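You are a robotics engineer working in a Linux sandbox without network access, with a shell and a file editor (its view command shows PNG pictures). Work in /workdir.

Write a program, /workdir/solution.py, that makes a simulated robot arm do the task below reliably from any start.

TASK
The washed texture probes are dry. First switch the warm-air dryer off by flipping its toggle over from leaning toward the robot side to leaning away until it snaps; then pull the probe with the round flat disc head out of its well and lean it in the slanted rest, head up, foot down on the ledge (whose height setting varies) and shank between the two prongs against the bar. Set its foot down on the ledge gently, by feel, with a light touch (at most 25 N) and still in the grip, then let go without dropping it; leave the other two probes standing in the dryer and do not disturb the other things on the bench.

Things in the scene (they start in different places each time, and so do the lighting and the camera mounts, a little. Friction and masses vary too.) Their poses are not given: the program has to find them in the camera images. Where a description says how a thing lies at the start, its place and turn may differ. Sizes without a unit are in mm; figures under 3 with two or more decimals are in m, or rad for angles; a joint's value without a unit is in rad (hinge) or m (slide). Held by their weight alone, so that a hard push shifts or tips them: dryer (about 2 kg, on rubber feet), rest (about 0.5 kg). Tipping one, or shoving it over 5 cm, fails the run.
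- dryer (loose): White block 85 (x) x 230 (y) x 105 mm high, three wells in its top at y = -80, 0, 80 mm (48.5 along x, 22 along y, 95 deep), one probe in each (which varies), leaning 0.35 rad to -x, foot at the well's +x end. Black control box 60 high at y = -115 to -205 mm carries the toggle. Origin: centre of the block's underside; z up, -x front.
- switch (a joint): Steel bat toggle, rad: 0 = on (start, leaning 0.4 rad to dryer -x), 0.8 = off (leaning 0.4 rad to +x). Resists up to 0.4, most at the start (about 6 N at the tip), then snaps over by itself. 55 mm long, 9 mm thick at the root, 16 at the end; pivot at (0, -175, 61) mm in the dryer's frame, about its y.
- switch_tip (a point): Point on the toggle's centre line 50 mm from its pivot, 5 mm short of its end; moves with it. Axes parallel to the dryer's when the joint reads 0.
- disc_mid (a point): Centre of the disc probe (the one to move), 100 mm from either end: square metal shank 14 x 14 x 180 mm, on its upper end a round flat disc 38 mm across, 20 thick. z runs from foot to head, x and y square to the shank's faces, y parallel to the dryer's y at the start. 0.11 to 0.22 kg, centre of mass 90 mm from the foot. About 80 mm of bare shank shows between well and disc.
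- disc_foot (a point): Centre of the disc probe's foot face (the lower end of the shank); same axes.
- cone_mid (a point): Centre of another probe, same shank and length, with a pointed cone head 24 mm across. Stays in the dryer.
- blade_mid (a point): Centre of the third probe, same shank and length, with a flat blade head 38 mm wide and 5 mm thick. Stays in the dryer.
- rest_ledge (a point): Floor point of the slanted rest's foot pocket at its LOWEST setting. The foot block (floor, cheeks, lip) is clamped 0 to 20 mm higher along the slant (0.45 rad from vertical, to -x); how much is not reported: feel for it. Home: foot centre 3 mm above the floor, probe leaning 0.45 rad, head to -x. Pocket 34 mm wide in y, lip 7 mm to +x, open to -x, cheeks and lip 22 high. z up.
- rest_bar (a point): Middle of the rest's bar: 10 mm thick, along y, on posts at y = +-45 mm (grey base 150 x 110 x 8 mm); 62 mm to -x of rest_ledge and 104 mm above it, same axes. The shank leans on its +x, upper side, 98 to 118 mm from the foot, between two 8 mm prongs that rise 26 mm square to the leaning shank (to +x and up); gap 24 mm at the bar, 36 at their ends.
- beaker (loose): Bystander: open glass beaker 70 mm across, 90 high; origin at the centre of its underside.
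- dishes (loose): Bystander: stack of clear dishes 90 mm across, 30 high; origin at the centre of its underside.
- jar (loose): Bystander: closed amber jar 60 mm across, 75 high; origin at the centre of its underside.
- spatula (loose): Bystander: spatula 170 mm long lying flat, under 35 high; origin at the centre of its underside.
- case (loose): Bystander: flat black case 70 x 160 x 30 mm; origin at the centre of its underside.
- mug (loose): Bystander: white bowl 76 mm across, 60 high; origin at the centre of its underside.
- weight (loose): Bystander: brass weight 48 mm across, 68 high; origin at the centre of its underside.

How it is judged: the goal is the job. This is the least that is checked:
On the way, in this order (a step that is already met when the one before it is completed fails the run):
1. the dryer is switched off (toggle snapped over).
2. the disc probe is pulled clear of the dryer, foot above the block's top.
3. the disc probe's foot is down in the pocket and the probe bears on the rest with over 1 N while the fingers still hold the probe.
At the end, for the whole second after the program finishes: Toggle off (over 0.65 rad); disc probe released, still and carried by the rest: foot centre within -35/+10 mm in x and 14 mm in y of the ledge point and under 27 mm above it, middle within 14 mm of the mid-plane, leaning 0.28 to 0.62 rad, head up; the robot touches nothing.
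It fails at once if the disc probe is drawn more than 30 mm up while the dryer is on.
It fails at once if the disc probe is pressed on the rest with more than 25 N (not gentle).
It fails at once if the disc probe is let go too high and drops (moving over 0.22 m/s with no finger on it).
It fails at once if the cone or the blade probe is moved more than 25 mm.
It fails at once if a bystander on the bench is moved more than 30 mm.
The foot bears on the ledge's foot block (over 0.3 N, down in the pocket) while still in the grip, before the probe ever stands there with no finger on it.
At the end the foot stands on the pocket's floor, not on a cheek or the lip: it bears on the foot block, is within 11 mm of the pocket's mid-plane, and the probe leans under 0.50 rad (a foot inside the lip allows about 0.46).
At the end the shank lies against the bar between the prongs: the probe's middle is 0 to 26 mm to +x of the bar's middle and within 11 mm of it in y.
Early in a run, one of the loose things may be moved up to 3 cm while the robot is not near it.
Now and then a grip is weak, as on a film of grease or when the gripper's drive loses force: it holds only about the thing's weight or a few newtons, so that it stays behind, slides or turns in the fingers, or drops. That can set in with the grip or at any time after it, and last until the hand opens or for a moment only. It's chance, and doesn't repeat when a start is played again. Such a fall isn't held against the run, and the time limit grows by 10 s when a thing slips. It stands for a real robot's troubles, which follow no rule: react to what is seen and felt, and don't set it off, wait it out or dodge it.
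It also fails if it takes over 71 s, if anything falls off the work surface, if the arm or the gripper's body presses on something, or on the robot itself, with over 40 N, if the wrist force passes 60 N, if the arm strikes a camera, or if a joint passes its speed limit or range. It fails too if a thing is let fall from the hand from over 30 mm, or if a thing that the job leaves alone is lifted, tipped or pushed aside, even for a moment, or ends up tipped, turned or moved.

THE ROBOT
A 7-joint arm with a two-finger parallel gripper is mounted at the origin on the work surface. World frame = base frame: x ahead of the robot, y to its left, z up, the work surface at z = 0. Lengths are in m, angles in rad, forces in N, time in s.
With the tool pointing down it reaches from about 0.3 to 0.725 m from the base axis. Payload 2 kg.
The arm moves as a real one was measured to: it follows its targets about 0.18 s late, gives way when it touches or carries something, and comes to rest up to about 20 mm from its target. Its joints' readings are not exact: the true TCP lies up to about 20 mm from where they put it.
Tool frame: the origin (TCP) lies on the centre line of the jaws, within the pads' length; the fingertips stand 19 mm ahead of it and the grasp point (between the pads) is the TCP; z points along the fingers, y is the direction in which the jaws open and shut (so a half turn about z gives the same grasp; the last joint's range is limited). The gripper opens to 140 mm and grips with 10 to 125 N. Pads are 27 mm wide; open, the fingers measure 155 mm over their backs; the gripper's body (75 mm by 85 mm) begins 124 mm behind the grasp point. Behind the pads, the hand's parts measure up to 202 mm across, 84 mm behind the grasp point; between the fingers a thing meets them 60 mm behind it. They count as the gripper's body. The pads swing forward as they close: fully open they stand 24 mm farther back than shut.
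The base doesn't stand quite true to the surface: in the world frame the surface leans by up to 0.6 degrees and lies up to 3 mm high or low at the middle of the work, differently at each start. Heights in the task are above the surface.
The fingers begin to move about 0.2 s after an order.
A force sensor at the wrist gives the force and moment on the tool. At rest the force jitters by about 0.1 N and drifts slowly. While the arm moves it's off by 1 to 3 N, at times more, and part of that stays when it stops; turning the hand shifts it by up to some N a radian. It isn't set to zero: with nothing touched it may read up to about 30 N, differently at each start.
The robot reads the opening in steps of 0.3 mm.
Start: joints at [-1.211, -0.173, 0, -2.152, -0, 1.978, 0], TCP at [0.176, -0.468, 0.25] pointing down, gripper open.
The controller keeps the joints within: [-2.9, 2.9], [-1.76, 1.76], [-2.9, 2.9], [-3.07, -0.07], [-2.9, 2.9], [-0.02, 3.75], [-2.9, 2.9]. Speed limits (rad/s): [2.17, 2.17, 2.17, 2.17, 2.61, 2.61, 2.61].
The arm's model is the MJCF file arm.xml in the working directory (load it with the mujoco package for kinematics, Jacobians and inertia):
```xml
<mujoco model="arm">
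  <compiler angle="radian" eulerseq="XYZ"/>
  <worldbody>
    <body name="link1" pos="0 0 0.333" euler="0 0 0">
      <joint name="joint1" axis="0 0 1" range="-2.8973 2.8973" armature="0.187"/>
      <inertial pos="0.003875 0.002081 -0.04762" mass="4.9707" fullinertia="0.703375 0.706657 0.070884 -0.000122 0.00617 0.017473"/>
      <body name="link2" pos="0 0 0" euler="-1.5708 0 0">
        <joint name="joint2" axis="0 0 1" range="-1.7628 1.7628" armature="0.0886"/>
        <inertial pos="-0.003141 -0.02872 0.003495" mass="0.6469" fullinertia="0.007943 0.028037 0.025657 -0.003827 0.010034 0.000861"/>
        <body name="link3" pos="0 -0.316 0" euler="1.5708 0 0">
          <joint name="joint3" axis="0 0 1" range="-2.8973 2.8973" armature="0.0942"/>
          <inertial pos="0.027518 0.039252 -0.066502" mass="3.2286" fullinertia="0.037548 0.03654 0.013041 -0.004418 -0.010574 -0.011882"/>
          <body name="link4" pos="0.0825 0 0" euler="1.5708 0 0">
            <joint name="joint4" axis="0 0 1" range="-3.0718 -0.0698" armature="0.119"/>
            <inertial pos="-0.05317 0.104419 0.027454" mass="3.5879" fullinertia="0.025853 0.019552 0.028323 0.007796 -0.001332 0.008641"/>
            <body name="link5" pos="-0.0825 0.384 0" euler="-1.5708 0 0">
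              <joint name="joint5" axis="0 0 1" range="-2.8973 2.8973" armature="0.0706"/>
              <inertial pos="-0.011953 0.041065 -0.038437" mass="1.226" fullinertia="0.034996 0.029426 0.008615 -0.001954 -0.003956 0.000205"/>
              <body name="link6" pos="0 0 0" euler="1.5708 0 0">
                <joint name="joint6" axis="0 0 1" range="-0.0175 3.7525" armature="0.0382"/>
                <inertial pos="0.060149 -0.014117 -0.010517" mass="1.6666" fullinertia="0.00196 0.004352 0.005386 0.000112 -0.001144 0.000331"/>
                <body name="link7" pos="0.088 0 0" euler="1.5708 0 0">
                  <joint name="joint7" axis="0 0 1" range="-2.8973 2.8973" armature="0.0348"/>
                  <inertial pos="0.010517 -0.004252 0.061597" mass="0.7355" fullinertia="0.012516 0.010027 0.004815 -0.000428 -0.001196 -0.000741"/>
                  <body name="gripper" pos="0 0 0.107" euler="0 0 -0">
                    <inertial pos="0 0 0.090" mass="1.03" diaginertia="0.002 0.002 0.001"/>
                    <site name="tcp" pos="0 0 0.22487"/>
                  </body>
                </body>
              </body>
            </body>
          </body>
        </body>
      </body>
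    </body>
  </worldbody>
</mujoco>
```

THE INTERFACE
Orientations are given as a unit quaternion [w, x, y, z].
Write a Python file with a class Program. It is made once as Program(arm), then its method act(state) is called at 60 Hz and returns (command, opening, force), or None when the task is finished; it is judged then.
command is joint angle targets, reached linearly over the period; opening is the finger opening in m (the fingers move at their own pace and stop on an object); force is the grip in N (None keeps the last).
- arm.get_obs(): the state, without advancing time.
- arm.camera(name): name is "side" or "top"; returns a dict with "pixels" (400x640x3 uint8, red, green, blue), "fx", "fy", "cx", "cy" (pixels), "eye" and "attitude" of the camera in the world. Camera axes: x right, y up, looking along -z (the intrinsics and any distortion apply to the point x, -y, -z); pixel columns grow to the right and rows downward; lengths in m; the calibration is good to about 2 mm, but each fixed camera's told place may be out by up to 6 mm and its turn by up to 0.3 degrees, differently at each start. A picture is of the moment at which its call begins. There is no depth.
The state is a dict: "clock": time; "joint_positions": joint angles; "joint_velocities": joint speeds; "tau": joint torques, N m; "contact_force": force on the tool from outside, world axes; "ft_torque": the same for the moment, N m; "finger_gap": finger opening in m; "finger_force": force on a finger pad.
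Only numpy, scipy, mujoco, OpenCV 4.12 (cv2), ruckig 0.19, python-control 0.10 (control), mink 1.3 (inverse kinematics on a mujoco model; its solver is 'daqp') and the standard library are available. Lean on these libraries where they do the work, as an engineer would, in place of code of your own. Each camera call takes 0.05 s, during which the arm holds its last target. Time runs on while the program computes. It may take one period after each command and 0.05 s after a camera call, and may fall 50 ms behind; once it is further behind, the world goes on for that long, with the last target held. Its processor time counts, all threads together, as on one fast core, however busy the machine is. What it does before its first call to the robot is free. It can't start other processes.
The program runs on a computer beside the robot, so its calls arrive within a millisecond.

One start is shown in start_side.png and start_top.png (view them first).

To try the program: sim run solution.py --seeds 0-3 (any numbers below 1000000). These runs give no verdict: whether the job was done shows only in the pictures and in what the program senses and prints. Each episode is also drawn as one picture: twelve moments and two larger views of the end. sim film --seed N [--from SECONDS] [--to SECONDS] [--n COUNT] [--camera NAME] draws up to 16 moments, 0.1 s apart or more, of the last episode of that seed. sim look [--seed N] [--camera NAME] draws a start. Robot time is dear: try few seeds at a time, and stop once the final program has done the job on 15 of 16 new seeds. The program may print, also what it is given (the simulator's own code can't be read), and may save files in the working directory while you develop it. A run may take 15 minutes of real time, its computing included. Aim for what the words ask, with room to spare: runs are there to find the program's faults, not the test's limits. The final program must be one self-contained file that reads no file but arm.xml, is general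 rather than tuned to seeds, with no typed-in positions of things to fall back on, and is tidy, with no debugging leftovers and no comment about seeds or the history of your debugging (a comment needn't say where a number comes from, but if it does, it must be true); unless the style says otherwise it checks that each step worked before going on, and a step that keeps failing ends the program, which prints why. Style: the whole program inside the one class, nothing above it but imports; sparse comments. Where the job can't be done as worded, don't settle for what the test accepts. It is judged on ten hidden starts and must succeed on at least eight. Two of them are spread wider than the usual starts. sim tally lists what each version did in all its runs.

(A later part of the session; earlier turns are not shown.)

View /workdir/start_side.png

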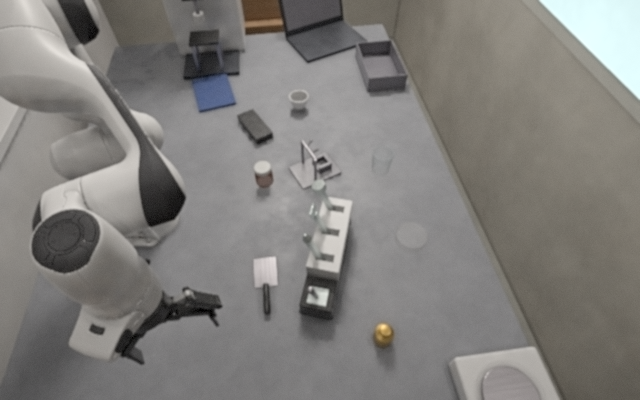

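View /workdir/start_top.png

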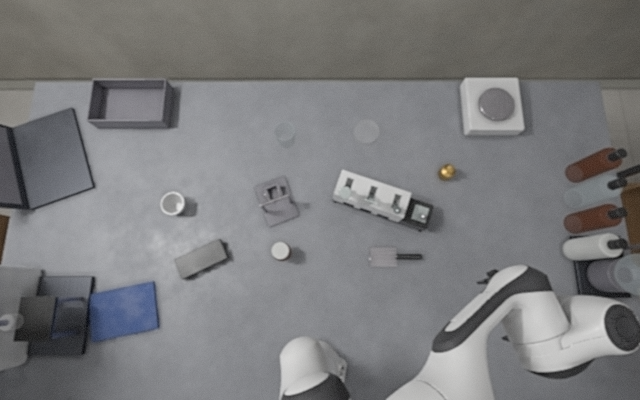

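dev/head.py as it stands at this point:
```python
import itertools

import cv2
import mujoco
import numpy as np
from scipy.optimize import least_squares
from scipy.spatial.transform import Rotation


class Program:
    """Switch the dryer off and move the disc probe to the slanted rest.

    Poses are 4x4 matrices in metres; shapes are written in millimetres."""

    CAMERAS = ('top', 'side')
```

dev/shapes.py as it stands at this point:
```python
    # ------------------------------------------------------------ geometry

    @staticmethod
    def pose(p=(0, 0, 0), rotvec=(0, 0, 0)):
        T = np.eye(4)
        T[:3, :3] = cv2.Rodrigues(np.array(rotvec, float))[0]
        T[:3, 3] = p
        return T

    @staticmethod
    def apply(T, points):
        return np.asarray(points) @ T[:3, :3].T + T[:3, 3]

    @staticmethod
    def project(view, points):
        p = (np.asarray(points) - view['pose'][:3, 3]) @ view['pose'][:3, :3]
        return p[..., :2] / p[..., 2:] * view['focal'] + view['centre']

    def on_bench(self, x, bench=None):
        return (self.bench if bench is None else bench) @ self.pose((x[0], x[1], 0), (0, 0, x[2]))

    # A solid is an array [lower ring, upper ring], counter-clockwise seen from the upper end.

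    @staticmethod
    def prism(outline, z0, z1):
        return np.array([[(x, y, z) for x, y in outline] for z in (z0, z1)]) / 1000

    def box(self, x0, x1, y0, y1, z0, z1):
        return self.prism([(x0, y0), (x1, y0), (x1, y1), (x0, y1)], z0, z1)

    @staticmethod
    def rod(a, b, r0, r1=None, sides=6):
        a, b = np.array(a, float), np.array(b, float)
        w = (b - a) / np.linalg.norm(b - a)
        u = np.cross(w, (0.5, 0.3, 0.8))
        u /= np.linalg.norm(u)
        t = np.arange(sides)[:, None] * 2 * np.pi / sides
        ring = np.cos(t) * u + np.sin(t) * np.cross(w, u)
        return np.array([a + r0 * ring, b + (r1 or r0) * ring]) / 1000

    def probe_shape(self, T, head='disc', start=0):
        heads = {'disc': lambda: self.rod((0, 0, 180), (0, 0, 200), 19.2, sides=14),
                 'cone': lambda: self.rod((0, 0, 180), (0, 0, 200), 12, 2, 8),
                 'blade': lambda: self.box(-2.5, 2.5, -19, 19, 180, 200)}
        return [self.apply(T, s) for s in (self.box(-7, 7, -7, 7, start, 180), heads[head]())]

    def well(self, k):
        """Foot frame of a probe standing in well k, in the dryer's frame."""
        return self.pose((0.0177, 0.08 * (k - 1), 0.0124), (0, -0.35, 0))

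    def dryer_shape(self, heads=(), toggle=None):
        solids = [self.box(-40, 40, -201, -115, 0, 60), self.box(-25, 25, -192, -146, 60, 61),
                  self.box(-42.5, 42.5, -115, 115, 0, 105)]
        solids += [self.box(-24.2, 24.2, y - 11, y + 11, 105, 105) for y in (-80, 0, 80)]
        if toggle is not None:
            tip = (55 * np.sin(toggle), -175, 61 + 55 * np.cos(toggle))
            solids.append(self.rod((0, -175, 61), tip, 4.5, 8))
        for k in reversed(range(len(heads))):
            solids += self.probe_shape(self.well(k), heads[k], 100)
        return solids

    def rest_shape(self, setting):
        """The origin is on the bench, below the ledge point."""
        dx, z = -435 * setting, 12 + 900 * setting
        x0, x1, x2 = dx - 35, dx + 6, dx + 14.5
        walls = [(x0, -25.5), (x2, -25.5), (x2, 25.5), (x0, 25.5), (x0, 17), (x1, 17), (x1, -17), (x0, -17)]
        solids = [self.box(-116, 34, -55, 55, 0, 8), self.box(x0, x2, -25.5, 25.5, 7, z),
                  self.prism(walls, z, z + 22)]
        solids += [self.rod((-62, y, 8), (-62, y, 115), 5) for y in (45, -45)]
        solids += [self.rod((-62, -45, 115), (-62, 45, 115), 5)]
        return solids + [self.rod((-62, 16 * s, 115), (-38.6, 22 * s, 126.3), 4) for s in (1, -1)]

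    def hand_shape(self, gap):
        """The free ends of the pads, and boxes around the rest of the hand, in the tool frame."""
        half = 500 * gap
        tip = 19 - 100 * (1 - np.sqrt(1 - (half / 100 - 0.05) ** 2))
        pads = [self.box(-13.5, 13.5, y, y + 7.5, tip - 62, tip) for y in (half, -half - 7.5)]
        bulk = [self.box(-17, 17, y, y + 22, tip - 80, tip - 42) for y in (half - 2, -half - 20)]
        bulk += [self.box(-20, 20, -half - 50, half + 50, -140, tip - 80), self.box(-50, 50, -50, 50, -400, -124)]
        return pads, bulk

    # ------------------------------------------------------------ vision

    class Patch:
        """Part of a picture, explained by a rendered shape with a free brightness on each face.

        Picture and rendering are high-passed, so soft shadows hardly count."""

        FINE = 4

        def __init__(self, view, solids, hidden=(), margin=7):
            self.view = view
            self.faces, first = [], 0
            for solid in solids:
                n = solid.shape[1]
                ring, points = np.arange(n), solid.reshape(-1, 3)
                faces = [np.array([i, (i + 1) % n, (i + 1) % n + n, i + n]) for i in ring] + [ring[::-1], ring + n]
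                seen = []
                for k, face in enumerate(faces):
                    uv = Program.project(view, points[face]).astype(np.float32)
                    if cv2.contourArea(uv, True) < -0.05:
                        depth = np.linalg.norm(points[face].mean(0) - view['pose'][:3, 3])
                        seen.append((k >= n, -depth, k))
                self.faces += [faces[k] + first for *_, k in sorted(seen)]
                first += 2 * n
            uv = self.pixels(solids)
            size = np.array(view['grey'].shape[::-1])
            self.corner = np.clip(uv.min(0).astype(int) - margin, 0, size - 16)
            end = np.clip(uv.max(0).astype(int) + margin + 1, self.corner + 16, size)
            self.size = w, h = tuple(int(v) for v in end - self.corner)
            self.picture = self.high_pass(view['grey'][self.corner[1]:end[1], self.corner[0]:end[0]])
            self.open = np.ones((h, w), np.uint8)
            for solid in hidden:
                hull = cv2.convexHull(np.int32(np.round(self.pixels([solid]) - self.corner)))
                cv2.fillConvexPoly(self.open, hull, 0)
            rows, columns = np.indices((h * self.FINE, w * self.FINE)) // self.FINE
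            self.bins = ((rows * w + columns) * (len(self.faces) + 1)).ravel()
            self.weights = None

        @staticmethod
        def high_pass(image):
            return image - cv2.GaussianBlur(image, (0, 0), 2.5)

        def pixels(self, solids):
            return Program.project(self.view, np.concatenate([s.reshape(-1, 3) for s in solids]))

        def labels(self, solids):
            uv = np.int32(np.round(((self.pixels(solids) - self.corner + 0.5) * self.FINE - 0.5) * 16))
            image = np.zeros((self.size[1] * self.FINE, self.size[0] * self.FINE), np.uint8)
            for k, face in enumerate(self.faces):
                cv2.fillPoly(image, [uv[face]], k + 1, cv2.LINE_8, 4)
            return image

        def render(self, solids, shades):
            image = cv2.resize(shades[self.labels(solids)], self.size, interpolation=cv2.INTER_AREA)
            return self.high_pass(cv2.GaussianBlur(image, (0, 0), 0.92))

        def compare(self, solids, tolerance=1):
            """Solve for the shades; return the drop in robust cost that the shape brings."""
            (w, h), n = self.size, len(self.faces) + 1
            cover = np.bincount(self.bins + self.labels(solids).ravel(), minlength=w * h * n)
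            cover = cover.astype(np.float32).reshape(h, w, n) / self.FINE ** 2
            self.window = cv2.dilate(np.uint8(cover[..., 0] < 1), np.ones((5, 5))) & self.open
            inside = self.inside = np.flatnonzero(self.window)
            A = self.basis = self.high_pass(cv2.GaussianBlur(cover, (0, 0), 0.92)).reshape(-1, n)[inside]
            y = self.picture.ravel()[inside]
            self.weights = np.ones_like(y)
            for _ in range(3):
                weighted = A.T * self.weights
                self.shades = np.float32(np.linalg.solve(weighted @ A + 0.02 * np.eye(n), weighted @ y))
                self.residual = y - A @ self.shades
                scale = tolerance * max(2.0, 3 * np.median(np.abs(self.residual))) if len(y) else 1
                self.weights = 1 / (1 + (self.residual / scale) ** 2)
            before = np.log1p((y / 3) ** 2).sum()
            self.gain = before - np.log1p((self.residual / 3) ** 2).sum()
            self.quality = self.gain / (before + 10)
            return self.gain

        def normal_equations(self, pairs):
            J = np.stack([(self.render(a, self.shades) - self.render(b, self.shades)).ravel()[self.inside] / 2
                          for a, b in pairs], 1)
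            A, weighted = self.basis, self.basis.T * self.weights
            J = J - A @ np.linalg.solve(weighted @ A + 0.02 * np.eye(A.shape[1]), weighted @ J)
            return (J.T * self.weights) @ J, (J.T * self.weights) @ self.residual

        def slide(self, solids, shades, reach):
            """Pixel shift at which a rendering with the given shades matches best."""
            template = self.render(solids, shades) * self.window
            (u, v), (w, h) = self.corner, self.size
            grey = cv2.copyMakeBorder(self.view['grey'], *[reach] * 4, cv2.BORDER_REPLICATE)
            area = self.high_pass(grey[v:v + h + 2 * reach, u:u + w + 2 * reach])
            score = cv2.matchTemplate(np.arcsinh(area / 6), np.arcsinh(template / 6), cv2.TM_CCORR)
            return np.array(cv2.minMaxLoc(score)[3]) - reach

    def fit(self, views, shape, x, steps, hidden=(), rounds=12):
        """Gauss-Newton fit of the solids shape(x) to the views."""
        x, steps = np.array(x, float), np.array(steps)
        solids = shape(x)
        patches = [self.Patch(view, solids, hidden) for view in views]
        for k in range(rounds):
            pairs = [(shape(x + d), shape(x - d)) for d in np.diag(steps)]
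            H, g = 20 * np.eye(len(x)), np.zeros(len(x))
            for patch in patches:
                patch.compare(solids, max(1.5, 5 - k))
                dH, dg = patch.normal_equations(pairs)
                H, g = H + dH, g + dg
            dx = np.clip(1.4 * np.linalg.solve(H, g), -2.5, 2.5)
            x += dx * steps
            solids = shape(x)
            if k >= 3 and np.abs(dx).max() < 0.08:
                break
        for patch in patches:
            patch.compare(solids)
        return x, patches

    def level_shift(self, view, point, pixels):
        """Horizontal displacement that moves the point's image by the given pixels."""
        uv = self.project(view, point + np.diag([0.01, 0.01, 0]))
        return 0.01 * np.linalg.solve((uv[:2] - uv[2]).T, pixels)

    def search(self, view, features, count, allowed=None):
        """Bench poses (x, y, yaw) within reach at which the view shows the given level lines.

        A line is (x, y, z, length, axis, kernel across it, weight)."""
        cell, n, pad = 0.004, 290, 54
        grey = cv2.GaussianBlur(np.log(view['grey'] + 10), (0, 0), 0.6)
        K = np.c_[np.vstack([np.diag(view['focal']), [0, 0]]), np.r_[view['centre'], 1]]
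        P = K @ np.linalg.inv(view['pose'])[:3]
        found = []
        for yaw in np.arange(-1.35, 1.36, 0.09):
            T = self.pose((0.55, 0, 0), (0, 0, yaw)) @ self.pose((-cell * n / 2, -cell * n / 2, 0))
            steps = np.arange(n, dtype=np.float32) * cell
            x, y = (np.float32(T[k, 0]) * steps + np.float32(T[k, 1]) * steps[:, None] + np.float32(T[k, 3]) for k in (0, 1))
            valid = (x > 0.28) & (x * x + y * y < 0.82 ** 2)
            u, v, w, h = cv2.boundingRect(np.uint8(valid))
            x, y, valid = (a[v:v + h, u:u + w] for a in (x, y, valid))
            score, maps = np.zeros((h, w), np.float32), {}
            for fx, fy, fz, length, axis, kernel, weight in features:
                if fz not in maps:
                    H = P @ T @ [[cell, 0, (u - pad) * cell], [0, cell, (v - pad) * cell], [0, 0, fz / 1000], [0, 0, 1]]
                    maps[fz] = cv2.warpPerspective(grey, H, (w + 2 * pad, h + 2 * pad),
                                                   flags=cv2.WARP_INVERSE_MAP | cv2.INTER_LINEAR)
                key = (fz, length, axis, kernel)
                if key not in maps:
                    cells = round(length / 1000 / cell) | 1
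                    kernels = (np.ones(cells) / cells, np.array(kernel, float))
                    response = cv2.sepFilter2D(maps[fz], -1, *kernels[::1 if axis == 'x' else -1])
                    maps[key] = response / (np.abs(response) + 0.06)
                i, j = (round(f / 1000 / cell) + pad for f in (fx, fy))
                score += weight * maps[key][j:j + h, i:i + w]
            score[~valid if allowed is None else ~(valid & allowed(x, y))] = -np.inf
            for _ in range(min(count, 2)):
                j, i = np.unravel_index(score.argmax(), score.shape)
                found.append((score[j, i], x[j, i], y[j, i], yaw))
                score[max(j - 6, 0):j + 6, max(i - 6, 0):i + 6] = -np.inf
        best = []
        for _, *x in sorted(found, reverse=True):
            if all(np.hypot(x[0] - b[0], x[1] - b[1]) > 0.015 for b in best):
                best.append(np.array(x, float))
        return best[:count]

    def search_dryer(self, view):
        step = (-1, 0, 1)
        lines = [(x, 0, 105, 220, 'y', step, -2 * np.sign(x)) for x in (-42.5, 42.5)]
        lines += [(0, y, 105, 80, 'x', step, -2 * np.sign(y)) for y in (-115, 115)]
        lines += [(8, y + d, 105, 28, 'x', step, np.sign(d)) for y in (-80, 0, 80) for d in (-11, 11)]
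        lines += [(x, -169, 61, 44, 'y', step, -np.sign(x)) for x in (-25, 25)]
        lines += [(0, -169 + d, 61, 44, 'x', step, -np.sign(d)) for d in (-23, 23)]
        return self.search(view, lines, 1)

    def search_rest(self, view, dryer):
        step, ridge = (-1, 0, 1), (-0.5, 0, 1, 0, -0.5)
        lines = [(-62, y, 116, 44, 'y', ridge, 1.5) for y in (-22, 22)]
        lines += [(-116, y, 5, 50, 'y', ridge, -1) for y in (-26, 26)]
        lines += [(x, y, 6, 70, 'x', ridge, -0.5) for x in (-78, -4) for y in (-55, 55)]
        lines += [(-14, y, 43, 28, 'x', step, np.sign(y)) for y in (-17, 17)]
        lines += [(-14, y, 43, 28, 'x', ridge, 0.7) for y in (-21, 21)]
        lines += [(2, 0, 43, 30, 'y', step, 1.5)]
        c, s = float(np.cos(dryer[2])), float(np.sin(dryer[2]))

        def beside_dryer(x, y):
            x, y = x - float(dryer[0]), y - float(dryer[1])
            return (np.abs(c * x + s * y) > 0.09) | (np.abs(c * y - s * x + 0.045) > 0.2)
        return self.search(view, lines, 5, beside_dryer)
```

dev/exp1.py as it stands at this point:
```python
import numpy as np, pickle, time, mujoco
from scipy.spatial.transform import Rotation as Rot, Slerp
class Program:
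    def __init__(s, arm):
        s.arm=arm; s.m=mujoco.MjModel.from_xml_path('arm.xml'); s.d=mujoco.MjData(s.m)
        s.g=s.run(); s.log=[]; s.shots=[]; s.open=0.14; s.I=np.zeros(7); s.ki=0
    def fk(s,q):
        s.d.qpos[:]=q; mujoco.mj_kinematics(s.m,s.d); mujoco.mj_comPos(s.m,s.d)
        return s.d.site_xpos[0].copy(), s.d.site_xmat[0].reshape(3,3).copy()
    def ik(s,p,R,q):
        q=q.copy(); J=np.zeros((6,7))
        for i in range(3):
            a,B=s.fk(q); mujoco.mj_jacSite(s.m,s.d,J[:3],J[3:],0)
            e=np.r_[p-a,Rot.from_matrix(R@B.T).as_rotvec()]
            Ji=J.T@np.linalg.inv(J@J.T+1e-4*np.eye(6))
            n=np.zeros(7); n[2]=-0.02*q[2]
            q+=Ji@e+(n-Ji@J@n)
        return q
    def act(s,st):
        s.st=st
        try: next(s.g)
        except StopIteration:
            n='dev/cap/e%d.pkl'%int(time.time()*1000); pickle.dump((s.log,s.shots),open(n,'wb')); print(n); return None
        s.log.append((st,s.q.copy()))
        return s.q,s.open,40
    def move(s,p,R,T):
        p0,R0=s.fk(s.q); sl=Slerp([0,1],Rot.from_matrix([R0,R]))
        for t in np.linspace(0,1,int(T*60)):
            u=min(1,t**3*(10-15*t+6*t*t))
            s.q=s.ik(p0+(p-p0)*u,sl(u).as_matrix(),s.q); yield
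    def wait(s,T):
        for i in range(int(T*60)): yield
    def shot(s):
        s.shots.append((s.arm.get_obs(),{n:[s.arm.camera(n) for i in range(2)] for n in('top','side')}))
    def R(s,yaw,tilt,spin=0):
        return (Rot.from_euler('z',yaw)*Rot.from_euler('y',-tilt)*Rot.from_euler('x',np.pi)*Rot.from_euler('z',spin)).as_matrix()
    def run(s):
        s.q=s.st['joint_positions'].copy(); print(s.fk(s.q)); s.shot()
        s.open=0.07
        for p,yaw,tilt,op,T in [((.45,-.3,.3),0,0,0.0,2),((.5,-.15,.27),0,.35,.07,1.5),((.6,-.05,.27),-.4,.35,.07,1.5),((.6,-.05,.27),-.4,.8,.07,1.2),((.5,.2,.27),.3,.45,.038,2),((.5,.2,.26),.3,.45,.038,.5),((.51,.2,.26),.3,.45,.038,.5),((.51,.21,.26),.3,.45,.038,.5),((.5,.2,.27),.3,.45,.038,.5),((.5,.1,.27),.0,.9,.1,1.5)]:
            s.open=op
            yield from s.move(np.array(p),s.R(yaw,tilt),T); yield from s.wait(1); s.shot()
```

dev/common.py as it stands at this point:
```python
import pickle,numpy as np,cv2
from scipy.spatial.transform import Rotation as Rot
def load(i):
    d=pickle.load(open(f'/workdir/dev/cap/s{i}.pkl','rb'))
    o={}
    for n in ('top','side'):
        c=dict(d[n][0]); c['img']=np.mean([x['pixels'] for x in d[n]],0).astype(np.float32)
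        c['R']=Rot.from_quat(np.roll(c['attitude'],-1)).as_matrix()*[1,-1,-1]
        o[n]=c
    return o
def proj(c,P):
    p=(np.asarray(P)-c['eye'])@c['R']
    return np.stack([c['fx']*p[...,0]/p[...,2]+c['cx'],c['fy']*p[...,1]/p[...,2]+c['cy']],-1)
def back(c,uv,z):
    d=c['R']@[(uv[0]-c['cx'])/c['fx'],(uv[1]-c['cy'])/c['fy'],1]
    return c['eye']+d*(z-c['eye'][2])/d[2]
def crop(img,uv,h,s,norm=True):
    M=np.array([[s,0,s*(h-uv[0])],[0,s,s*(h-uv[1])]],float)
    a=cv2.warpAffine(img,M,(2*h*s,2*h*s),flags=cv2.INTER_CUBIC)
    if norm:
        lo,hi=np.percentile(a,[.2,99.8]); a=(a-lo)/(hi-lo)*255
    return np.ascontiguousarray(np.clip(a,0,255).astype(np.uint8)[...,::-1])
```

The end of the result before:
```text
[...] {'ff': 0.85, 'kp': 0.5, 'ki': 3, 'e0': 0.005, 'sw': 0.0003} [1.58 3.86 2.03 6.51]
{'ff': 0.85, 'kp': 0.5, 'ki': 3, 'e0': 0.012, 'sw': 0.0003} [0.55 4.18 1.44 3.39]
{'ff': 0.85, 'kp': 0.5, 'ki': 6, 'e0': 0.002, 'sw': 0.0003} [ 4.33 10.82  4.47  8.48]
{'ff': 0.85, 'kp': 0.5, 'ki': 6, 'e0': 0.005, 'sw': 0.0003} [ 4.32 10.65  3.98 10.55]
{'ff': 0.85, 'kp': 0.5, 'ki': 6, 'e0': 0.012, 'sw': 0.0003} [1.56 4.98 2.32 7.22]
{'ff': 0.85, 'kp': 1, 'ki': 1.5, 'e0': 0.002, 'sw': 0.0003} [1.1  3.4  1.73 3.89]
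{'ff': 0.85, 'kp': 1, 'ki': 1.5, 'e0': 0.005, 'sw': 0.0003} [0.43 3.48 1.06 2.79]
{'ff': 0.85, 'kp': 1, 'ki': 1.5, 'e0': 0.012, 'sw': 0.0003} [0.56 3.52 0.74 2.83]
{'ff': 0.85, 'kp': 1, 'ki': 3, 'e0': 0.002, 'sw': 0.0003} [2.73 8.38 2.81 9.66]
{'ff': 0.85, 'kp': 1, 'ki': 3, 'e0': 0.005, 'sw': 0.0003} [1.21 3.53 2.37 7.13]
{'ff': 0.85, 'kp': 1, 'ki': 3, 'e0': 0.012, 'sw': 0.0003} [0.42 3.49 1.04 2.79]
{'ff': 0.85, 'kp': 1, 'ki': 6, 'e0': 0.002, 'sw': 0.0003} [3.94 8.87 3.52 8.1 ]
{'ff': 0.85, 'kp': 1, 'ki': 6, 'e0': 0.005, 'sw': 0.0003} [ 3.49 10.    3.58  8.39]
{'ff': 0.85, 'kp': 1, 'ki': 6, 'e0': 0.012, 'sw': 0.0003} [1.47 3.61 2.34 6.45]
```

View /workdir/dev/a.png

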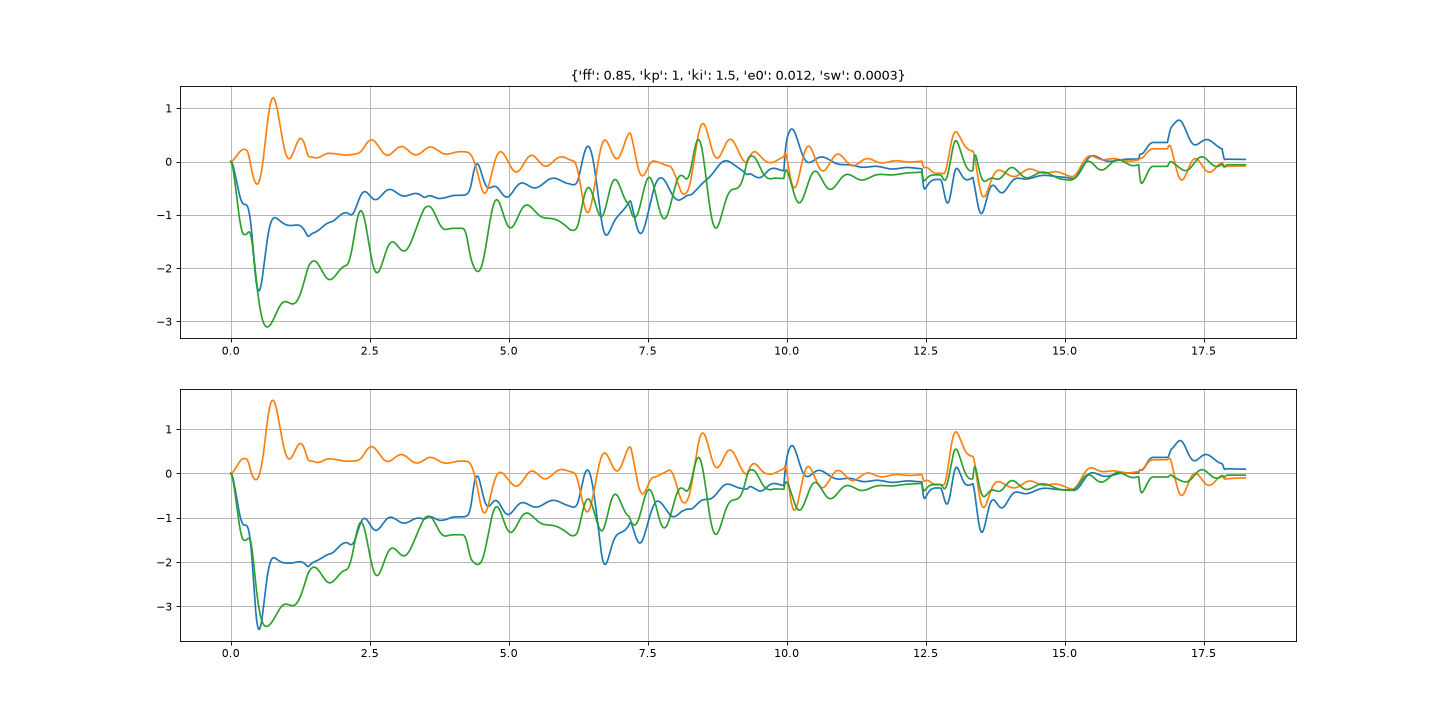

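```bash
cd /workdir/dev; cat > head.py <<'E'
import itertools
from collections import deque

import cv2
import mink
import mujoco
import numpy as np
import ruckig
from scipy.optimize import least_squares
from scipy.spatial.transform import Rotation


class Program:
    """Switch the dryer off and move the disc probe to the slanted rest.

    Poses are 4x4 matrices in metres; shapes are written in millimetres."""

    DT = 1 / 60
    CAMERAS = ('top', 'side')

    # The arm's servo: joint and flange stiffness and damping, joint friction.
    JOINT_K, FLANGE_K = np.array([40, 30, 48, 25, 35, 25, 10]), np.repeat([370, 12], 3)
    JOINT_D, FLANGE_D = np.array([5, 6, 5.5, 5, 3.5, 2.6, 1.15]), np.repeat([36, 1.7], 3)
    FRICTION = np.array([0.7, 0.85, 0.85, 0.73, 0.86, 0.75, 0.32])

    # Expected size of the errors: joint readings, both cameras' poses, the bench's height and lean.
    SPREAD = np.r_[[0.008] * 7, ([0.003] * 3 + [0.0025] * 3) * 2, 0.002, 0.005, 0.005]

    BAR = np.array([-0.062, 0, 0.116])
    GRIP = 80

    class Setback(Exception):
        """A step did not work."""

    def __init__(self, arm):
        cv2.setNumThreads(1)
        self.arm = arm
        self.model = mujoco.MjModel.from_xml_path('arm.xml')
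        self.data = mujoco.MjData(self.model)
        self.solver = mink.Configuration(self.model)
        self.tool_task = mink.FrameTask('tcp', 'site', position_cost=1.0, orientation_cost=0.5)
        self.posture_task = mink.PostureTask(self.model, cost=[0, 0, 0.006, 0, 0.003, 0, 0])
        self.posture_task.set_target(np.zeros(7))
        self.limits = [mink.ConfigurationLimit(self.model, min_distance_from_limits=0.08),
                       mink.VelocityLimit(self.model, {f'joint{k + 1}': 1.7 for k in range(7)})]
        self.errors = np.zeros(len(self.SPREAD))
        self.bench = np.eye(4)
        self.sightings, self.landmarks, self.things = [], {}, {}
        self.path = deque(maxlen=6)
        self.wrenches = deque(maxlen=15)
        self.zero = np.zeros(6)
        self.integral, self.heading, self.velocity = np.zeros((3, 7))
        self.opening, self.held = 0.1, None
        self.script = self.job()

    def act(self, state):
        self.state = state
        self.wrenches.append(np.r_[state['contact_force'], state['ft_torque']])
        if not self.path:
            self.path.extend([np.array(state['joint_positions'])] * self.path.maxlen)
            self.goal = self.tool()
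        try:
            next(self.script)
        except StopIteration:
            return None
        except self.Setback as setback:
            print('Stopped:', setback)
            return None
        return self.servo(), self.opening, self.GRIP

E
python - <<'E'
s=open('shapes.py').read()
a=s.index('        def slide(');b=s.index('    def fit(')
s=s[:a]+'''        def slide(self, solids, reach):
            """The pixel shift at which the shape explains the picture best, and how well."""
            self.compare(solids)
            (u, v), (w, h) = self.corner, self.size
            grey = cv2.copyMakeBorder(self.view['grey'], *[reach] * 4, cv2.BORDER_REPLICATE)
            area = np.arcsinh(self.high_pass(grey[v:v + h + 2 * reach, u:u + w + 2 * reach]) / 8)
            rows, columns = np.divmod(self.inside, w)
            down, right = np.indices((2 * reach + 1,) * 2).reshape(2, -1)
            Y = area.ravel()[(rows * area.shape[1] + columns)[:, None] + down * area.shape[1] + right]
            A = self.basis
            seen = A.T @ Y
            explained = (seen * np.linalg.solve(A.T @ A + 0.05 * np.eye(A.shape[1]), seen)).sum(0)
            score = explained / ((Y * Y).sum(0) + 0.2 * len(Y) + 1)
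            k = score.argmax()
            return np.array([right[k], down[k]]) - reach, score[k]

'''+s[b:]
a=s.index('    def level_shift(');b=s.index('    def search(')
s=s[:a]+'''    def align(self, view, shape, starts, reach, hidden=()):
        """Best of the starts, shifted horizontally by its first two entries to match the view."""
        results = []
        for x in starts:
            solids = shape(x)
            pixels, score = self.Patch(view, solids, hidden).slide(solids, reach)
            middle = np.concatenate([s.reshape(-1, 3) for s in solids]).mean(0)
            uv = self.project(view, middle + np.diag([0.01, 0.01, 0]))
            shift = 0.01 * np.linalg.solve((uv[:2] - uv[2]).T, pixels)
            results.append((score, np.r_[x[:2] + shift, x[2:]]))
        return max(results, key=lambda r: r[0])[1]

'''+s[b:]
s=s.replace('''    def on_bench(self''','''    def placed(self, T, solids):
        return [self.apply(T, solid) for solid in solids]

    def on_bench(self''')
s=s.replace("return [self.apply(T, s) for s in (self.box(-7, 7, -7, 7, start, 180), heads[head]())]","return self.placed(T, [self.box(-7, 7, -7, 7, start, 180), heads[head]()])")
s=s.replace("(-62, y, 115), 5)","(-62, y, 116), 5)").replace("(-62, -45, 115), (-62, 45, 115)","(-62, -45, 116), (-62, 45, 116)").replace("16 * s, 115), (-38.6, 22 * s, 126.3)","16 * s, 116), (-38.6, 22 * s, 127.3)")
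open('shapes.py','w').write(s)
E
cat > sense.py <<'E'
    # ------------------------------------------------------------ finding things

    def photograph(self, name, count=2):
        """A view from the mean of a few frames, posed as the calibration has it."""
        frames = [self.arm.camera(name) for _ in range(count)]
        f = frames[0]
        told = self.pose(f['eye'], Rotation.from_quat(np.roll(f['attitude'], -1)).as_rotvec()) @ np.diag([1, -1, -1, 1])
        grey = sum(np.float32(frame['pixels']) @ np.float32([1 / 3] * 3) for frame in frames) / count
        view = dict(name=name, told=told, grey=grey, focal=np.array([f['fx'], f['fy']]), centre=np.array([f['cx'], f['cy']]))
        return self.corrected(view, self.errors)

    def corrected(self, view, errors):
        k = 7 + 6 * self.CAMERAS.index(view['name'])
        return dict(view, pose=view['told'] @ self.pose(errors[k:k + 3], errors[k + 3:k + 6]))

    def bench_pose(self, errors):
        return self.pose((0.55, 0, errors[19]), (errors[20], errors[21], 0)) @ self.pose((-0.55, 0, 0))

    def frame(self, name):
        return self.on_bench(self.things[name])

    def shape_of(self, name):
        """The thing's solids as a function of (x, y, yaw), and the fit's steps."""
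        solids = self.dryer_shape() if name == 'dryer' else self.rest_shape(self.setting)
        return (lambda x: self.placed(self.on_bench(x), solids)), (0.0015, 0.0015, 0.015 if name == 'dryer' else 0.025)

    def locate(self, name, view, x, reach, turns=(0,), hidden=()):
        shape, steps = self.shape_of(name)
        x = self.align(view, shape, [x + (0, 0, turn) for turn in turns], reach, hidden)
        x, (patch,) = self.fit([view], shape, x, steps, hidden)
        return x, patch.quality

    def survey(self):
        """Find the dryer, the rest and the disc probe's well in both cameras."""
        self.background = views = {name: self.photograph(name, 3) for name in self.CAMERAS}
        self.setting = 0.01
        found = {}
        for name in ('dryer', 'rest'):
            if name == 'dryer':
                starts = self.search_dryer(views['top'])
            else:
                starts = self.search_rest(views['top'], found['dryer', 'top'])
            for start in starts:
                x, quality = self.locate(name, views['top'], start, 4, (-0.04, 0, 0.04))
                if quality > 0.27:
                    break
            else:
                raise self.Setback(f'the {name} is not to be seen')
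            found[name, 'top'] = x
            x, quality = self.locate(name, views['side'], x, 5)
            if quality > 0.2:
                found[name, 'side'] = x
        if ('rest', 'side') in found:
            x, _ = self.fit([views['side']], lambda x: self.placed(self.on_bench(x), self.rest_shape(x[3])),
                            np.r_[found['rest', 'side'], self.setting], (0.0015, 0.0015, 0.025, 0.003))
            self.setting = float(np.clip(x[3], 0, 0.02))
            found['rest', 'side'] = x[:3]
            found['rest', 'top'] = self.locate('rest', views['top'], found['rest', 'top'], 1)[0]
        marks = {'dryer': [(0, 0.08, 0.105), (0, -0.15, 0.08)], 'rest': [(-0.062, 0, 0.09), (0, 0, 0.03)]}
        self.sightings = []
        for (name, camera), x in found.items():
            pixels = self.project(views[camera], self.apply(self.on_bench(x), marks[name]))
            self.sightings.append((views[camera], name, marks[name], pixels))
        self.landmarks = {name: found[name, 'top'] for name in marks}
        self.things = dict(self.landmarks)
        self.calibrate()

        gains = np.full(3, -np.inf)
        for heads in itertools.permutations(('disc', 'cone', 'blade')):
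            gain = 0
            for camera in self.CAMERAS:
                if ('dryer', camera) in found:
                    solids = self.placed(self.frame('dryer'), self.dryer_shape(heads))
                    gain += self.Patch(self.corrected(views[camera], self.errors), solids).compare(solids)
            k = heads.index('disc')
            gains[k] = max(gains[k], gain)
        self.disc_well = int(gains.argmax())
        self.note('survey', found, gains - gains.max(), self.setting)
        if gains.max() - np.sort(gains)[1] < 30:
            raise self.Setback('the disc probe cannot be told from the others')

    def calibrate(self):
        """Fit joint, camera and bench errors, with the landmarks' poses, to all sightings so far."""
        n = len(self.SPREAD)

        def residuals(z):
            bench = self.bench_pose(z)
            frames = {name: self.on_bench(x, bench) for name, x in zip(self.landmarks, z[n:].reshape(-1, 3))}
            views = {name: self.corrected(view, z) for name, view in self.background.items()}
            out = [z[:n] / self.SPREAD]
            for view, subject, points, pixels in self.sightings:
                T = frames[subject] if isinstance(subject, str) else self.forward(subject + z[:7])
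                out.append((self.project(views[view['name']], self.apply(T, points)) - pixels).ravel() / 0.3)
            return np.concatenate(out)

        z = np.concatenate([self.errors, *self.landmarks.values()])
        z = least_squares(residuals, z, x_scale=0.005, loss='soft_l1', f_scale=2, max_nfev=6).x
        self.note('calib', (residuals(z)[n:] * 0.3).round(1))
        for name, x in zip(self.landmarks, z[n:].reshape(-1, 3)):
            self.things[name] = self.things[name] + x - self.landmarks[name]
            self.landmarks[name] = x
        self.errors, self.bench = z[:n], self.bench_pose(z)
        self.goal = self.forward(self.path[-1] + self.errors[:7])

    def sight_hand(self, views, reach):
        """Find the black pads against the earlier picture of the bench, and recalibrate."""
        joints = np.array(self.state['joint_positions'])
        pads, bulk = (self.placed(self.tool(), part) for part in self.hand_shape(self.state['finger_gap']))
        mark, count = [(0, 0, 0.005)], 0
        for view in views:
            behind = np.maximum(self.background[view['name']]['grey'], 55)
            silhouette = dict(view, grey=np.float32(120 * np.clip((view['grey'] - 25) / (behind - 25), 0, 1.1)))

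            def shifted(x, solids=pads):
                return [solid + (x[0], x[1], 0) for solid in solids]
            x = self.align(silhouette, shifted, [np.zeros(2)], reach, bulk)
            x, (patch,) = self.fit([silhouette], shifted, x, (0.001, 0.001), shifted(x, bulk))
            self.note('hand', view['name'], (x * 1000).round(1), patch.quality, patch.gain)
            if patch.quality > 0.35 and patch.gain > 80:
                pixels = self.project(view, self.apply(self.tool(), mark) + (x[0], x[1], 0))
                self.sightings.append((view, joints, mark, pixels))
                count += 1
        self.calibrate()
        return count

    def hand_solids(self):
        return self.placed(self.tool(), sum(self.hand_shape(self.state['finger_gap']), []))

    def follow(self, name, view):
        """Check that a thing is still where it was; take its new pose if it has moved."""
        view, hidden = self.corrected(view, self.errors), self.hand_solids()
        old = self.things[name]
        x, quality = self.locate(name, view, old, 1, hidden=hidden)
        if quality < 0.27:
            x, quality = self.locate(name, view, old, 13, (-0.16, -0.08, 0, 0.08, 0.16), hidden)
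        self.note('follow', name, view['name'], (x - old) * 1000, quality)
        if quality < 0.2:
            return False
        if np.abs((x - old) / (0.002, 0.002, 0.03)).max() > 1:
            self.things[name] = x
        return True

    def toggle_is_off(self, view):
        view, gains = self.corrected(view, self.errors), []
        for angle in (-0.4, 0.4):
            solids = self.placed(self.frame('dryer'), self.dryer_shape(toggle=angle))
            gains.append(self.Patch(view, solids, self.hand_solids()).compare(solids))
        self.note('toggle', gains[1] - gains[0])
        return gains[1] > gains[0] + 15

    # ------------------------------------------------------------ arm

    def forward(self, joints):
        self.data.qpos[:] = joints
        mujoco.mj_kinematics(self.model, self.data)
        T = np.eye(4)
        T[:3, :3], T[:3, 3] = self.data.site_xmat[0].reshape(3, 3), self.data.site_xpos[0]
        return T

    def tool(self):
        return self.forward(self.state['joint_positions'] + self.errors[:7])

    def servo(self):
        """Joint targets that bring the tool to the goal despite the servo's drag and friction."""
        self.tool_task.set_target(mink.SE3.from_matrix(self.goal))
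        self.solver.update(self.path[-1] + self.errors[:7])
        velocity = mink.solve_ik(self.solver, [self.tool_task, self.posture_task], self.DT, 'daqp',
                                 damping=2e-4, limits=self.limits)
        joints = self.path[-1] + velocity * self.DT
        self.path.append(joints)

        self.data.qpos[:] = joints
        mujoco.mj_fwdPosition(self.model, self.data)
        J, inertial = np.zeros((6, 7)), np.zeros(7)
        mujoco.mj_jacBody(self.model, self.data, J[:3], J[3:], self.model.nbody - 1)
        change = 0.4 * (velocity - self.velocity)
        self.velocity += change
        mujoco.mj_mulM(self.model, self.data, inertial, np.clip(change / self.DT, -5, 5))
        self.heading += np.clip(velocity * self.DT / 3e-4, -1, 1) * (1 - self.heading * np.sign(velocity))
        error = self.path[0] - self.state['joint_positions']
        self.integral = np.clip(self.integral + 2 * self.FRICTION * np.tanh(error / 0.012) * self.DT, -4, 4)
        torque = ((np.diag(self.JOINT_D) + J.T * self.FLANGE_D @ J) @ velocity + inertial
                  + 0.85 * self.FRICTION * self.heading + self.integral)
        stiffness = np.diag(self.JOINT_K) + J.T * self.FLANGE_K @ J
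        return np.clip(joints + 0.6 * error + np.linalg.solve(stiffness, torque), *self.model.jnt_range.T)

    def tare(self):
        self.zero = np.mean(self.wrenches, 0)

    def wrench(self):
        return np.mean(list(self.wrenches)[-4:], 0) - self.zero

    def force(self):
        return self.wrench()[:3]

    def wait(self, seconds):
        for _ in range(round(seconds / self.DT)):
            yield

    def settle(self):
        for k in range(50):
            yield
            if k > 12 and np.abs(self.state['joint_velocities']).max() < 0.006:
                return

    def move(self, target, speed=0.45, until=None, drift=None, pivot=(0, 0, 0)):
        """Move the tool's pivot point straight to its target. True if until() ended the move.

        drift() is a velocity by which the whole path gives way."""
        offset = self.pose(pivot)
        start, end = self.goal @ offset, target @ offset
        turn = Rotation.from_matrix(end[:3, :3] @ start[:3, :3].T).as_rotvec()
        shift = end[:3, 3] - start[:3, 3]
        length = max(np.linalg.norm(shift), 0.35 * np.linalg.norm(turn), 1e-5)
        request, profile = ruckig.InputParameter(1), ruckig.Trajectory(1)
        request.target_position = [length]
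        request.max_velocity, request.max_acceleration, request.max_jerk = [speed], [0.9], [4.0]
        ruckig.Ruckig(1).calculate(request, profile)
        given = np.zeros(3)
        for t in np.arange(self.DT, profile.duration + self.DT, self.DT):
            if until and until():
                return True
            if drift:
                given += drift() * self.DT
            s = profile.at_time(min(t, profile.duration))[0][0] / length
            goal = self.pose(rotvec=s * turn) @ start
            goal[:3, 3] = start[:3, 3] + s * shift + given
            self.goal = goal @ np.linalg.inv(offset)
            yield
        return False

    def fingers(self, opening):
        self.opening = opening
        yield from self.wait(0.3)
        for _ in range(20):
            gap = self.state['finger_gap']
            yield from self.wait(0.07)
            if abs(self.state['finger_gap'] - gap) < 0.0005:
                return

    def pointing_down(self, p, yaw=0.0, tilt=0.0, spin=0.0):
        """Tool pose at p, its fingers tilted from straight down toward the heading yaw."""
        R = Rotation.from_euler('ZYXZ'[:3], (yaw, -tilt, np.pi)) * Rotation.from_euler('Z', spin)
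        return self.pose(p, R.as_rotvec())

    def raised(self, T, z):
        return self.pose((0, 0, max(0, z - T[2, 3]))) @ T

E
cat > job.py <<'E'
    # ------------------------------------------------------------ the job

    def note(self, *a):
        pass

    def job(self):
        yield
        self.survey()
        yield from self.show_hand()
        yield from self.switch_off()
        yield from self.pick(self.frame('dryer') @ self.well(self.disc_well))
        yield from self.place()

    def show_hand(self):
        """Hold the fingers out where both cameras see them, near the rest and near the dryer."""
        yield from self.move(self.raised(self.goal, 0.3))
        for name in ('rest', 'dryer'):
            x, y = self.things[name][:2]
            bearing = np.arctan2(y, x)
            p = (0.56 * np.cos(bearing), 0.56 * np.sin(bearing), 0.29)
            if name == 'rest':
                yield from self.move(self.pointing_down((0.5, -0.15, 0.32), -0.3, 0.5))
            yield from self.move(self.pointing_down(p, bearing, 0.9))
            yield from self.settle()
            views = [self.photograph(camera) for camera in self.CAMERAS]
            self.sight_hand(views, 12)
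        self.follow('dryer', views[1])

    def switch_off(self):
        self.opening = 0

        def pusher(x, z):
            tip = self.pointing_down((x, -0.175, z), 0, 0.15, np.pi / 2)
            return self.frame('dryer') @ tip @ self.pose((0, 0, -0.019))
        yield from self.move(self.raised(pusher(-0.055, 0.095), 0.29))
        yield from self.move(pusher(-0.055, 0.15))
        yield from self.settle()
        view = self.photograph('side')
        self.sight_hand([view], 4)
        self.follow('dryer', view)
        self.tare()
        yield from self.move(pusher(-0.052, 0.096), 0.1, until=lambda: self.force()[2] > 5)
        yield from self.move(pusher(-0.008, 0.096), 0.03, until=lambda: np.linalg.norm(self.force()) > 13)
        yield from self.wait(0.2)
        yield from self.move(pusher(-0.03, 0.1), 0.2)
        yield from self.move(self.raised(self.goal, 0.28))

    def pick(self, probe):
        grasp = self.pose((0, 0, 0.21), (np.pi, 0, 0))
        self.opening = 0.06
        yield from self.move(probe @ grasp @ self.pose((0, 0, -0.075)))
        yield from self.settle()
        view = self.photograph('side')
        self.sight_hand([view], 4)
        self.follow('dryer', view)
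        if not self.toggle_is_off(view):
            raise self.Setback('toggle')
        probe = self.frame('dryer') @ self.well(self.disc_well)
        grasp = self.pose((0, 0, 0.17), (np.pi, 0, 0))
        yield from self.move(probe @ grasp @ self.pose((0, 0, -0.06)), 0.2)
        self.tare()
        if (yield from self.move(probe @ grasp, 0.08, until=lambda: np.linalg.norm(self.force()) > 5)):
            raise self.Setback('bump')
        yield from self.settle()
        self.tare()
        self.photograph('side')
        yield from self.fingers(0)
        self.note('gap', self.state['finger_gap'], self.force())
        self.held = np.linalg.inv(self.tool()) @ probe
        self.held = np.linalg.inv(grasp)
        up = self.frame('dryer')[:3, :3] @ (-0.17, 0, 0.985)
        across = self.frame('dryer')[:3, 1]
        yield from self.move(self.pose(0.125 * up) @ self.goal, 0.1, drift=lambda: self.give(across, 1.5))
        yield from self.move(self.pose((0, 0, 0.09)) @ self.goal)

    def give(self, direction, threshold):
        f = self.force() @ direction
        return direction * np.clip(0.006 * (f - np.clip(f, -threshold, threshold)), -0.015, 0.015)

    def leaning(self, lean, length, gap):
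        """Tool pose that holds the probe over the bar, with the given length of it below the bar."""
        probe = self.pose(self.BAR, (0, -lean, 0)) @ self.pose((0.012 + gap, 0, -length))
        return self.frame('rest') @ probe @ np.linalg.inv(self.held)

    def place(self):
        lean = 0.39
        yield from self.move(self.raised(self.leaning(lean, 0.06, 0.045), self.goal[2, 3]))
        yield from self.move(self.pose((0, 0, 0.08)) @ self.leaning(lean, 0.06, 0.045))
        yield from self.settle()
        view = self.photograph('side', 3)
        self.photograph('top', 1)
        self.sight_hand([view], 4)
        self.follow('rest', view)
        yield from self.move(self.leaning(lean, 0.06, 0.045), 0.2)
        yield from self.settle()
        self.photograph('side', 3)
        yield from self.wait(0.2)
        self.tare()
        R = self.frame('rest')[:3, :3]
        across, normal = R[:, 1], R @ (np.cos(lean), 0, np.sin(lean))
        touch = lambda: self.force() @ normal > 1.0
        hit = yield from self.move(self.leaning(lean, 0.06, 0.008), 0.03, touch, lambda: self.give(across, 0.7))
        if not hit:
            hit = yield from self.move(self.pose(-0.018 * normal) @ self.goal, 0.008, touch, lambda: self.give(across, 0.7))
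        self.note('bar', hit, (np.linalg.inv(self.leaning(lean, 0.06, 0)) @ self.tool())[:3, 3] * 1000, self.wrench())
        here = self.goal.copy()
        here[:3, 3] = self.tool()[:3, 3] + 0.003 * normal
        yield from self.move(here, 0.03)
        yield from self.settle()
        self.tare()
        down = R @ (np.sin(lean), 0, -np.cos(lean))
        hit = yield from self.move(self.pose(0.07 * down) @ self.goal, 0.015, lambda: self.force()[2] > 2.5, lambda: self.give(across, 0.7))
        self.note('floor', hit, (np.linalg.inv(self.frame('rest')) @ self.tool() @ self.held)[:3, 3] * 1000, 'setting', self.setting, self.wrench())
        yield from self.wait(0.4)
        self.note('w', self.wrench())
        yield from self.move(self.goal @ self.held @ self.pose(rotvec=(0, -0.025, 0)) @ np.linalg.inv(self.held), 0.012)
        yield from self.wait(0.2)
        self.note('w', self.wrench())
        self.photograph('side')
        yield from self.fingers(0.07)
        self.held = None
        yield from self.move(self.goal @ self.pose((0, 0, -0.09)), 0.2)
        yield from self.move(self.pose((0, -0.15, 0.05)) @ self.goal)
        yield from self.settle()
        self.photograph('side'); self.photograph('top')
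E
cat > wrap.py <<'E'


import pickle, time
np.set_printoptions(precision=3, suppress=True, linewidth=200)
_P = Program
class Program(_P):
    def __init__(s, arm):
        super().__init__(arm); s.log=[]; s.pics=[]; s.notes=[]
    def note(s,*a):
        t=s.arm.get_obs()['clock']; s.notes.append((t,a))
        print('%.1f'%t,*[round(float(x),3) if isinstance(x,(float,np.floating)) else x for x in a])
    def photograph(s,*a):
        v=super().photograph(*a); s.pics.append((v,s.state,s.errors.copy(),dict(s.things),s.held,getattr(s,'setting',None))); return v
    def act(s,st):
        try: r=super().act(st)
        except Exception:
            import traceback; print(traceback.format_exc()); r=None
        if r is None:
            n='dev/cap/e%d.pkl'%int(time.time()*1e6); pickle.dump(dict(log=s.log,pics=s.pics,notes=s.notes,errors=s.errors,things=s.things,landmarks=s.landmarks,sightings=[(v['name'],*x) for v,*x in s.sightings]),open(n,'wb')); print(n)
        else: s.log.append((st,s.goal.copy(),s.tool(),s.path[0].copy(),r[0],s.zero.copy()))
        return r
E
cat > go.sh <<'E'
#!/bin/bash
cd /workdir; cat dev/head.py dev/shapes.py dev/sense.py dev/job.py dev/wrap.py > dev/full.py
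sim run dev/full.py --seeds $1 > dev/e.log; cat dev/e.log; cat dev/e.log >> dev/all.log
python - <<'F'
import re,os
s=open('dev/e.log').read()
for m in re.finditer(r'seed (\d+):.*?(dev/cap/e\d+\.pkl)',s,re.S):
    os.rename(m.group(2),'dev/cap/r%s.pkl'%m.group(1))
F
E
chmod +x go.sh; cat > t3.py <<'E'
import pickle,time,os,sys
os.chdir('/workdir')
exec(''.join(open('dev/'+f).read() for f in('head.py','shapes.py','sense.py','job.py')))
np.set_printoptions(precision=4,suppress=True,linewidth=220)
class Arm:
    def __init__(s,d):s.d=d;s.k=0
    def camera(s,n):s.k+=1;return s.d[n][s.k%4]
if __name__=='__main__':
  for i in range(24):
    d=pickle.load(open(f'dev/cap/s{i}.pkl','rb'));P=Program(Arm(d));P.path.append(d['st']['joint_positions']);N=[];P.note=lambda *a:N.append(a)
    t=time.time();P.survey();f=N[1][1];print(i,round(time.time()-t,2),abs(N[0][1]).max(),N[1][2].round(),round(N[1][3]*1e3),P.things['rest'],[round(f[n,'top'][2]-f[n,'side'][2],3).item() for n in('dryer','rest') if (n,'side') in f])
E
OMP_NUM_THREADS=1 python t3.py
```

```text
0 1.0 0.2 [-1214.     0. -1050.] 16 [ 0.5956  0.1657 -0.0678] [-0.006, 0.027]
1 0.77 0.3 [   0. -883. -906.] 10 [0.6306 0.3212 0.0561] [0.002, 0.008]
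2 0.92 0.1 [-647.    0. -738.] 0 [0.6359 0.2557 0.1092] [-0.005, 0.002]
3 0.86 0.2 [-648. -398.    0.] 3 [ 0.5556  0.3564 -0.0995] [-0.004, 0.023]
4 0.8 0.3 [   0. -644. -649.] 4 [0.6025 0.3116 0.312 ] [-0.01, -0.007]
5 0.82 0.3 [-770.    0. -795.] 16 [0.5425 0.3191 0.2216] [-0.006, -0.01]
6 0.91 0.2 [-407.    0. -470.] 3 [0.5606 0.3189 0.2845] [0.006, -0.006]
7 0.76 0.6 [-337. -595.    0.] 4 [ 0.6061  0.2457 -0.0084] [-0.002, -0.004]
8 0.85 0.1 [-247.    0. -410.] 3 [0.5116 0.2511 0.4511] [0.002, 0.008]
9 0.86 0.4 [   0. -729. -895.] 8 [0.6638 0.2655 0.0569] [-0.004, -0.014]
10 0.79 0.2 [-1096.     0. -1087.] 4 [0.6594 0.2153 0.4046] [-0.001, -0.005]
11 0.84 0.2 [-712. -453.    0.] 7 [0.6262 0.1754 0.014 ] [0.002, -0.002]
12 0.91 0.2 [   0. -268. -291.] 13 [0.5992 0.3513 0.2976] [-0.003, -0.007]
13 0.93 0.1 [   0. -972. -773.] 16 [0.5654 0.3462 0.3563] [0.004, -0.014]
14 1.28 0.2 [-465.    0. -578.] 18 [0.6426 0.2779 0.4332] [0.0, 0.009]
15 1.21 0.1 [-639.    0. -433.] 17 [0.5374 0.2644 0.437 ] [-0.001, 0.007]
16 1.38 0.4 [   0. -473. -461.] 20 [0.4992 0.2557 0.4529] [0.006, -0.008]
17 1.4 0.2 [-1179. -1135.     0.] 10 [0.5575 0.0931 0.0078] [-0.005, 0.019]
18 1.29 0.3 [-500. -520.    0.] 20 [ 0.6276  0.2738 -0.0374] [-0.009, 0.003]
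19 1.36 0.2 [   0. -456. -648.] 11 [ 0.4897  0.2928 -0.0647] [-0.002, -0.009]
20 1.34 0.2 [-303.    0. -493.] 0 [0.5257 0.3448 0.182 ] [-0.0, -0.003]
21 0.86 0.5 [-748. -678.    0.] 14 [0.5847 0.317  0.1521] [-0.001, -0.004]
22 1.23 0.1 [-402.    0. -452.] 13 [0.5209 0.2543 0.0049] [-0.005, 0.003]
23 1.26 0.5 [-388. -283.    0.] 6 [ 0.5369  0.3181 -0.0905] [-0.009, 0.005]
```

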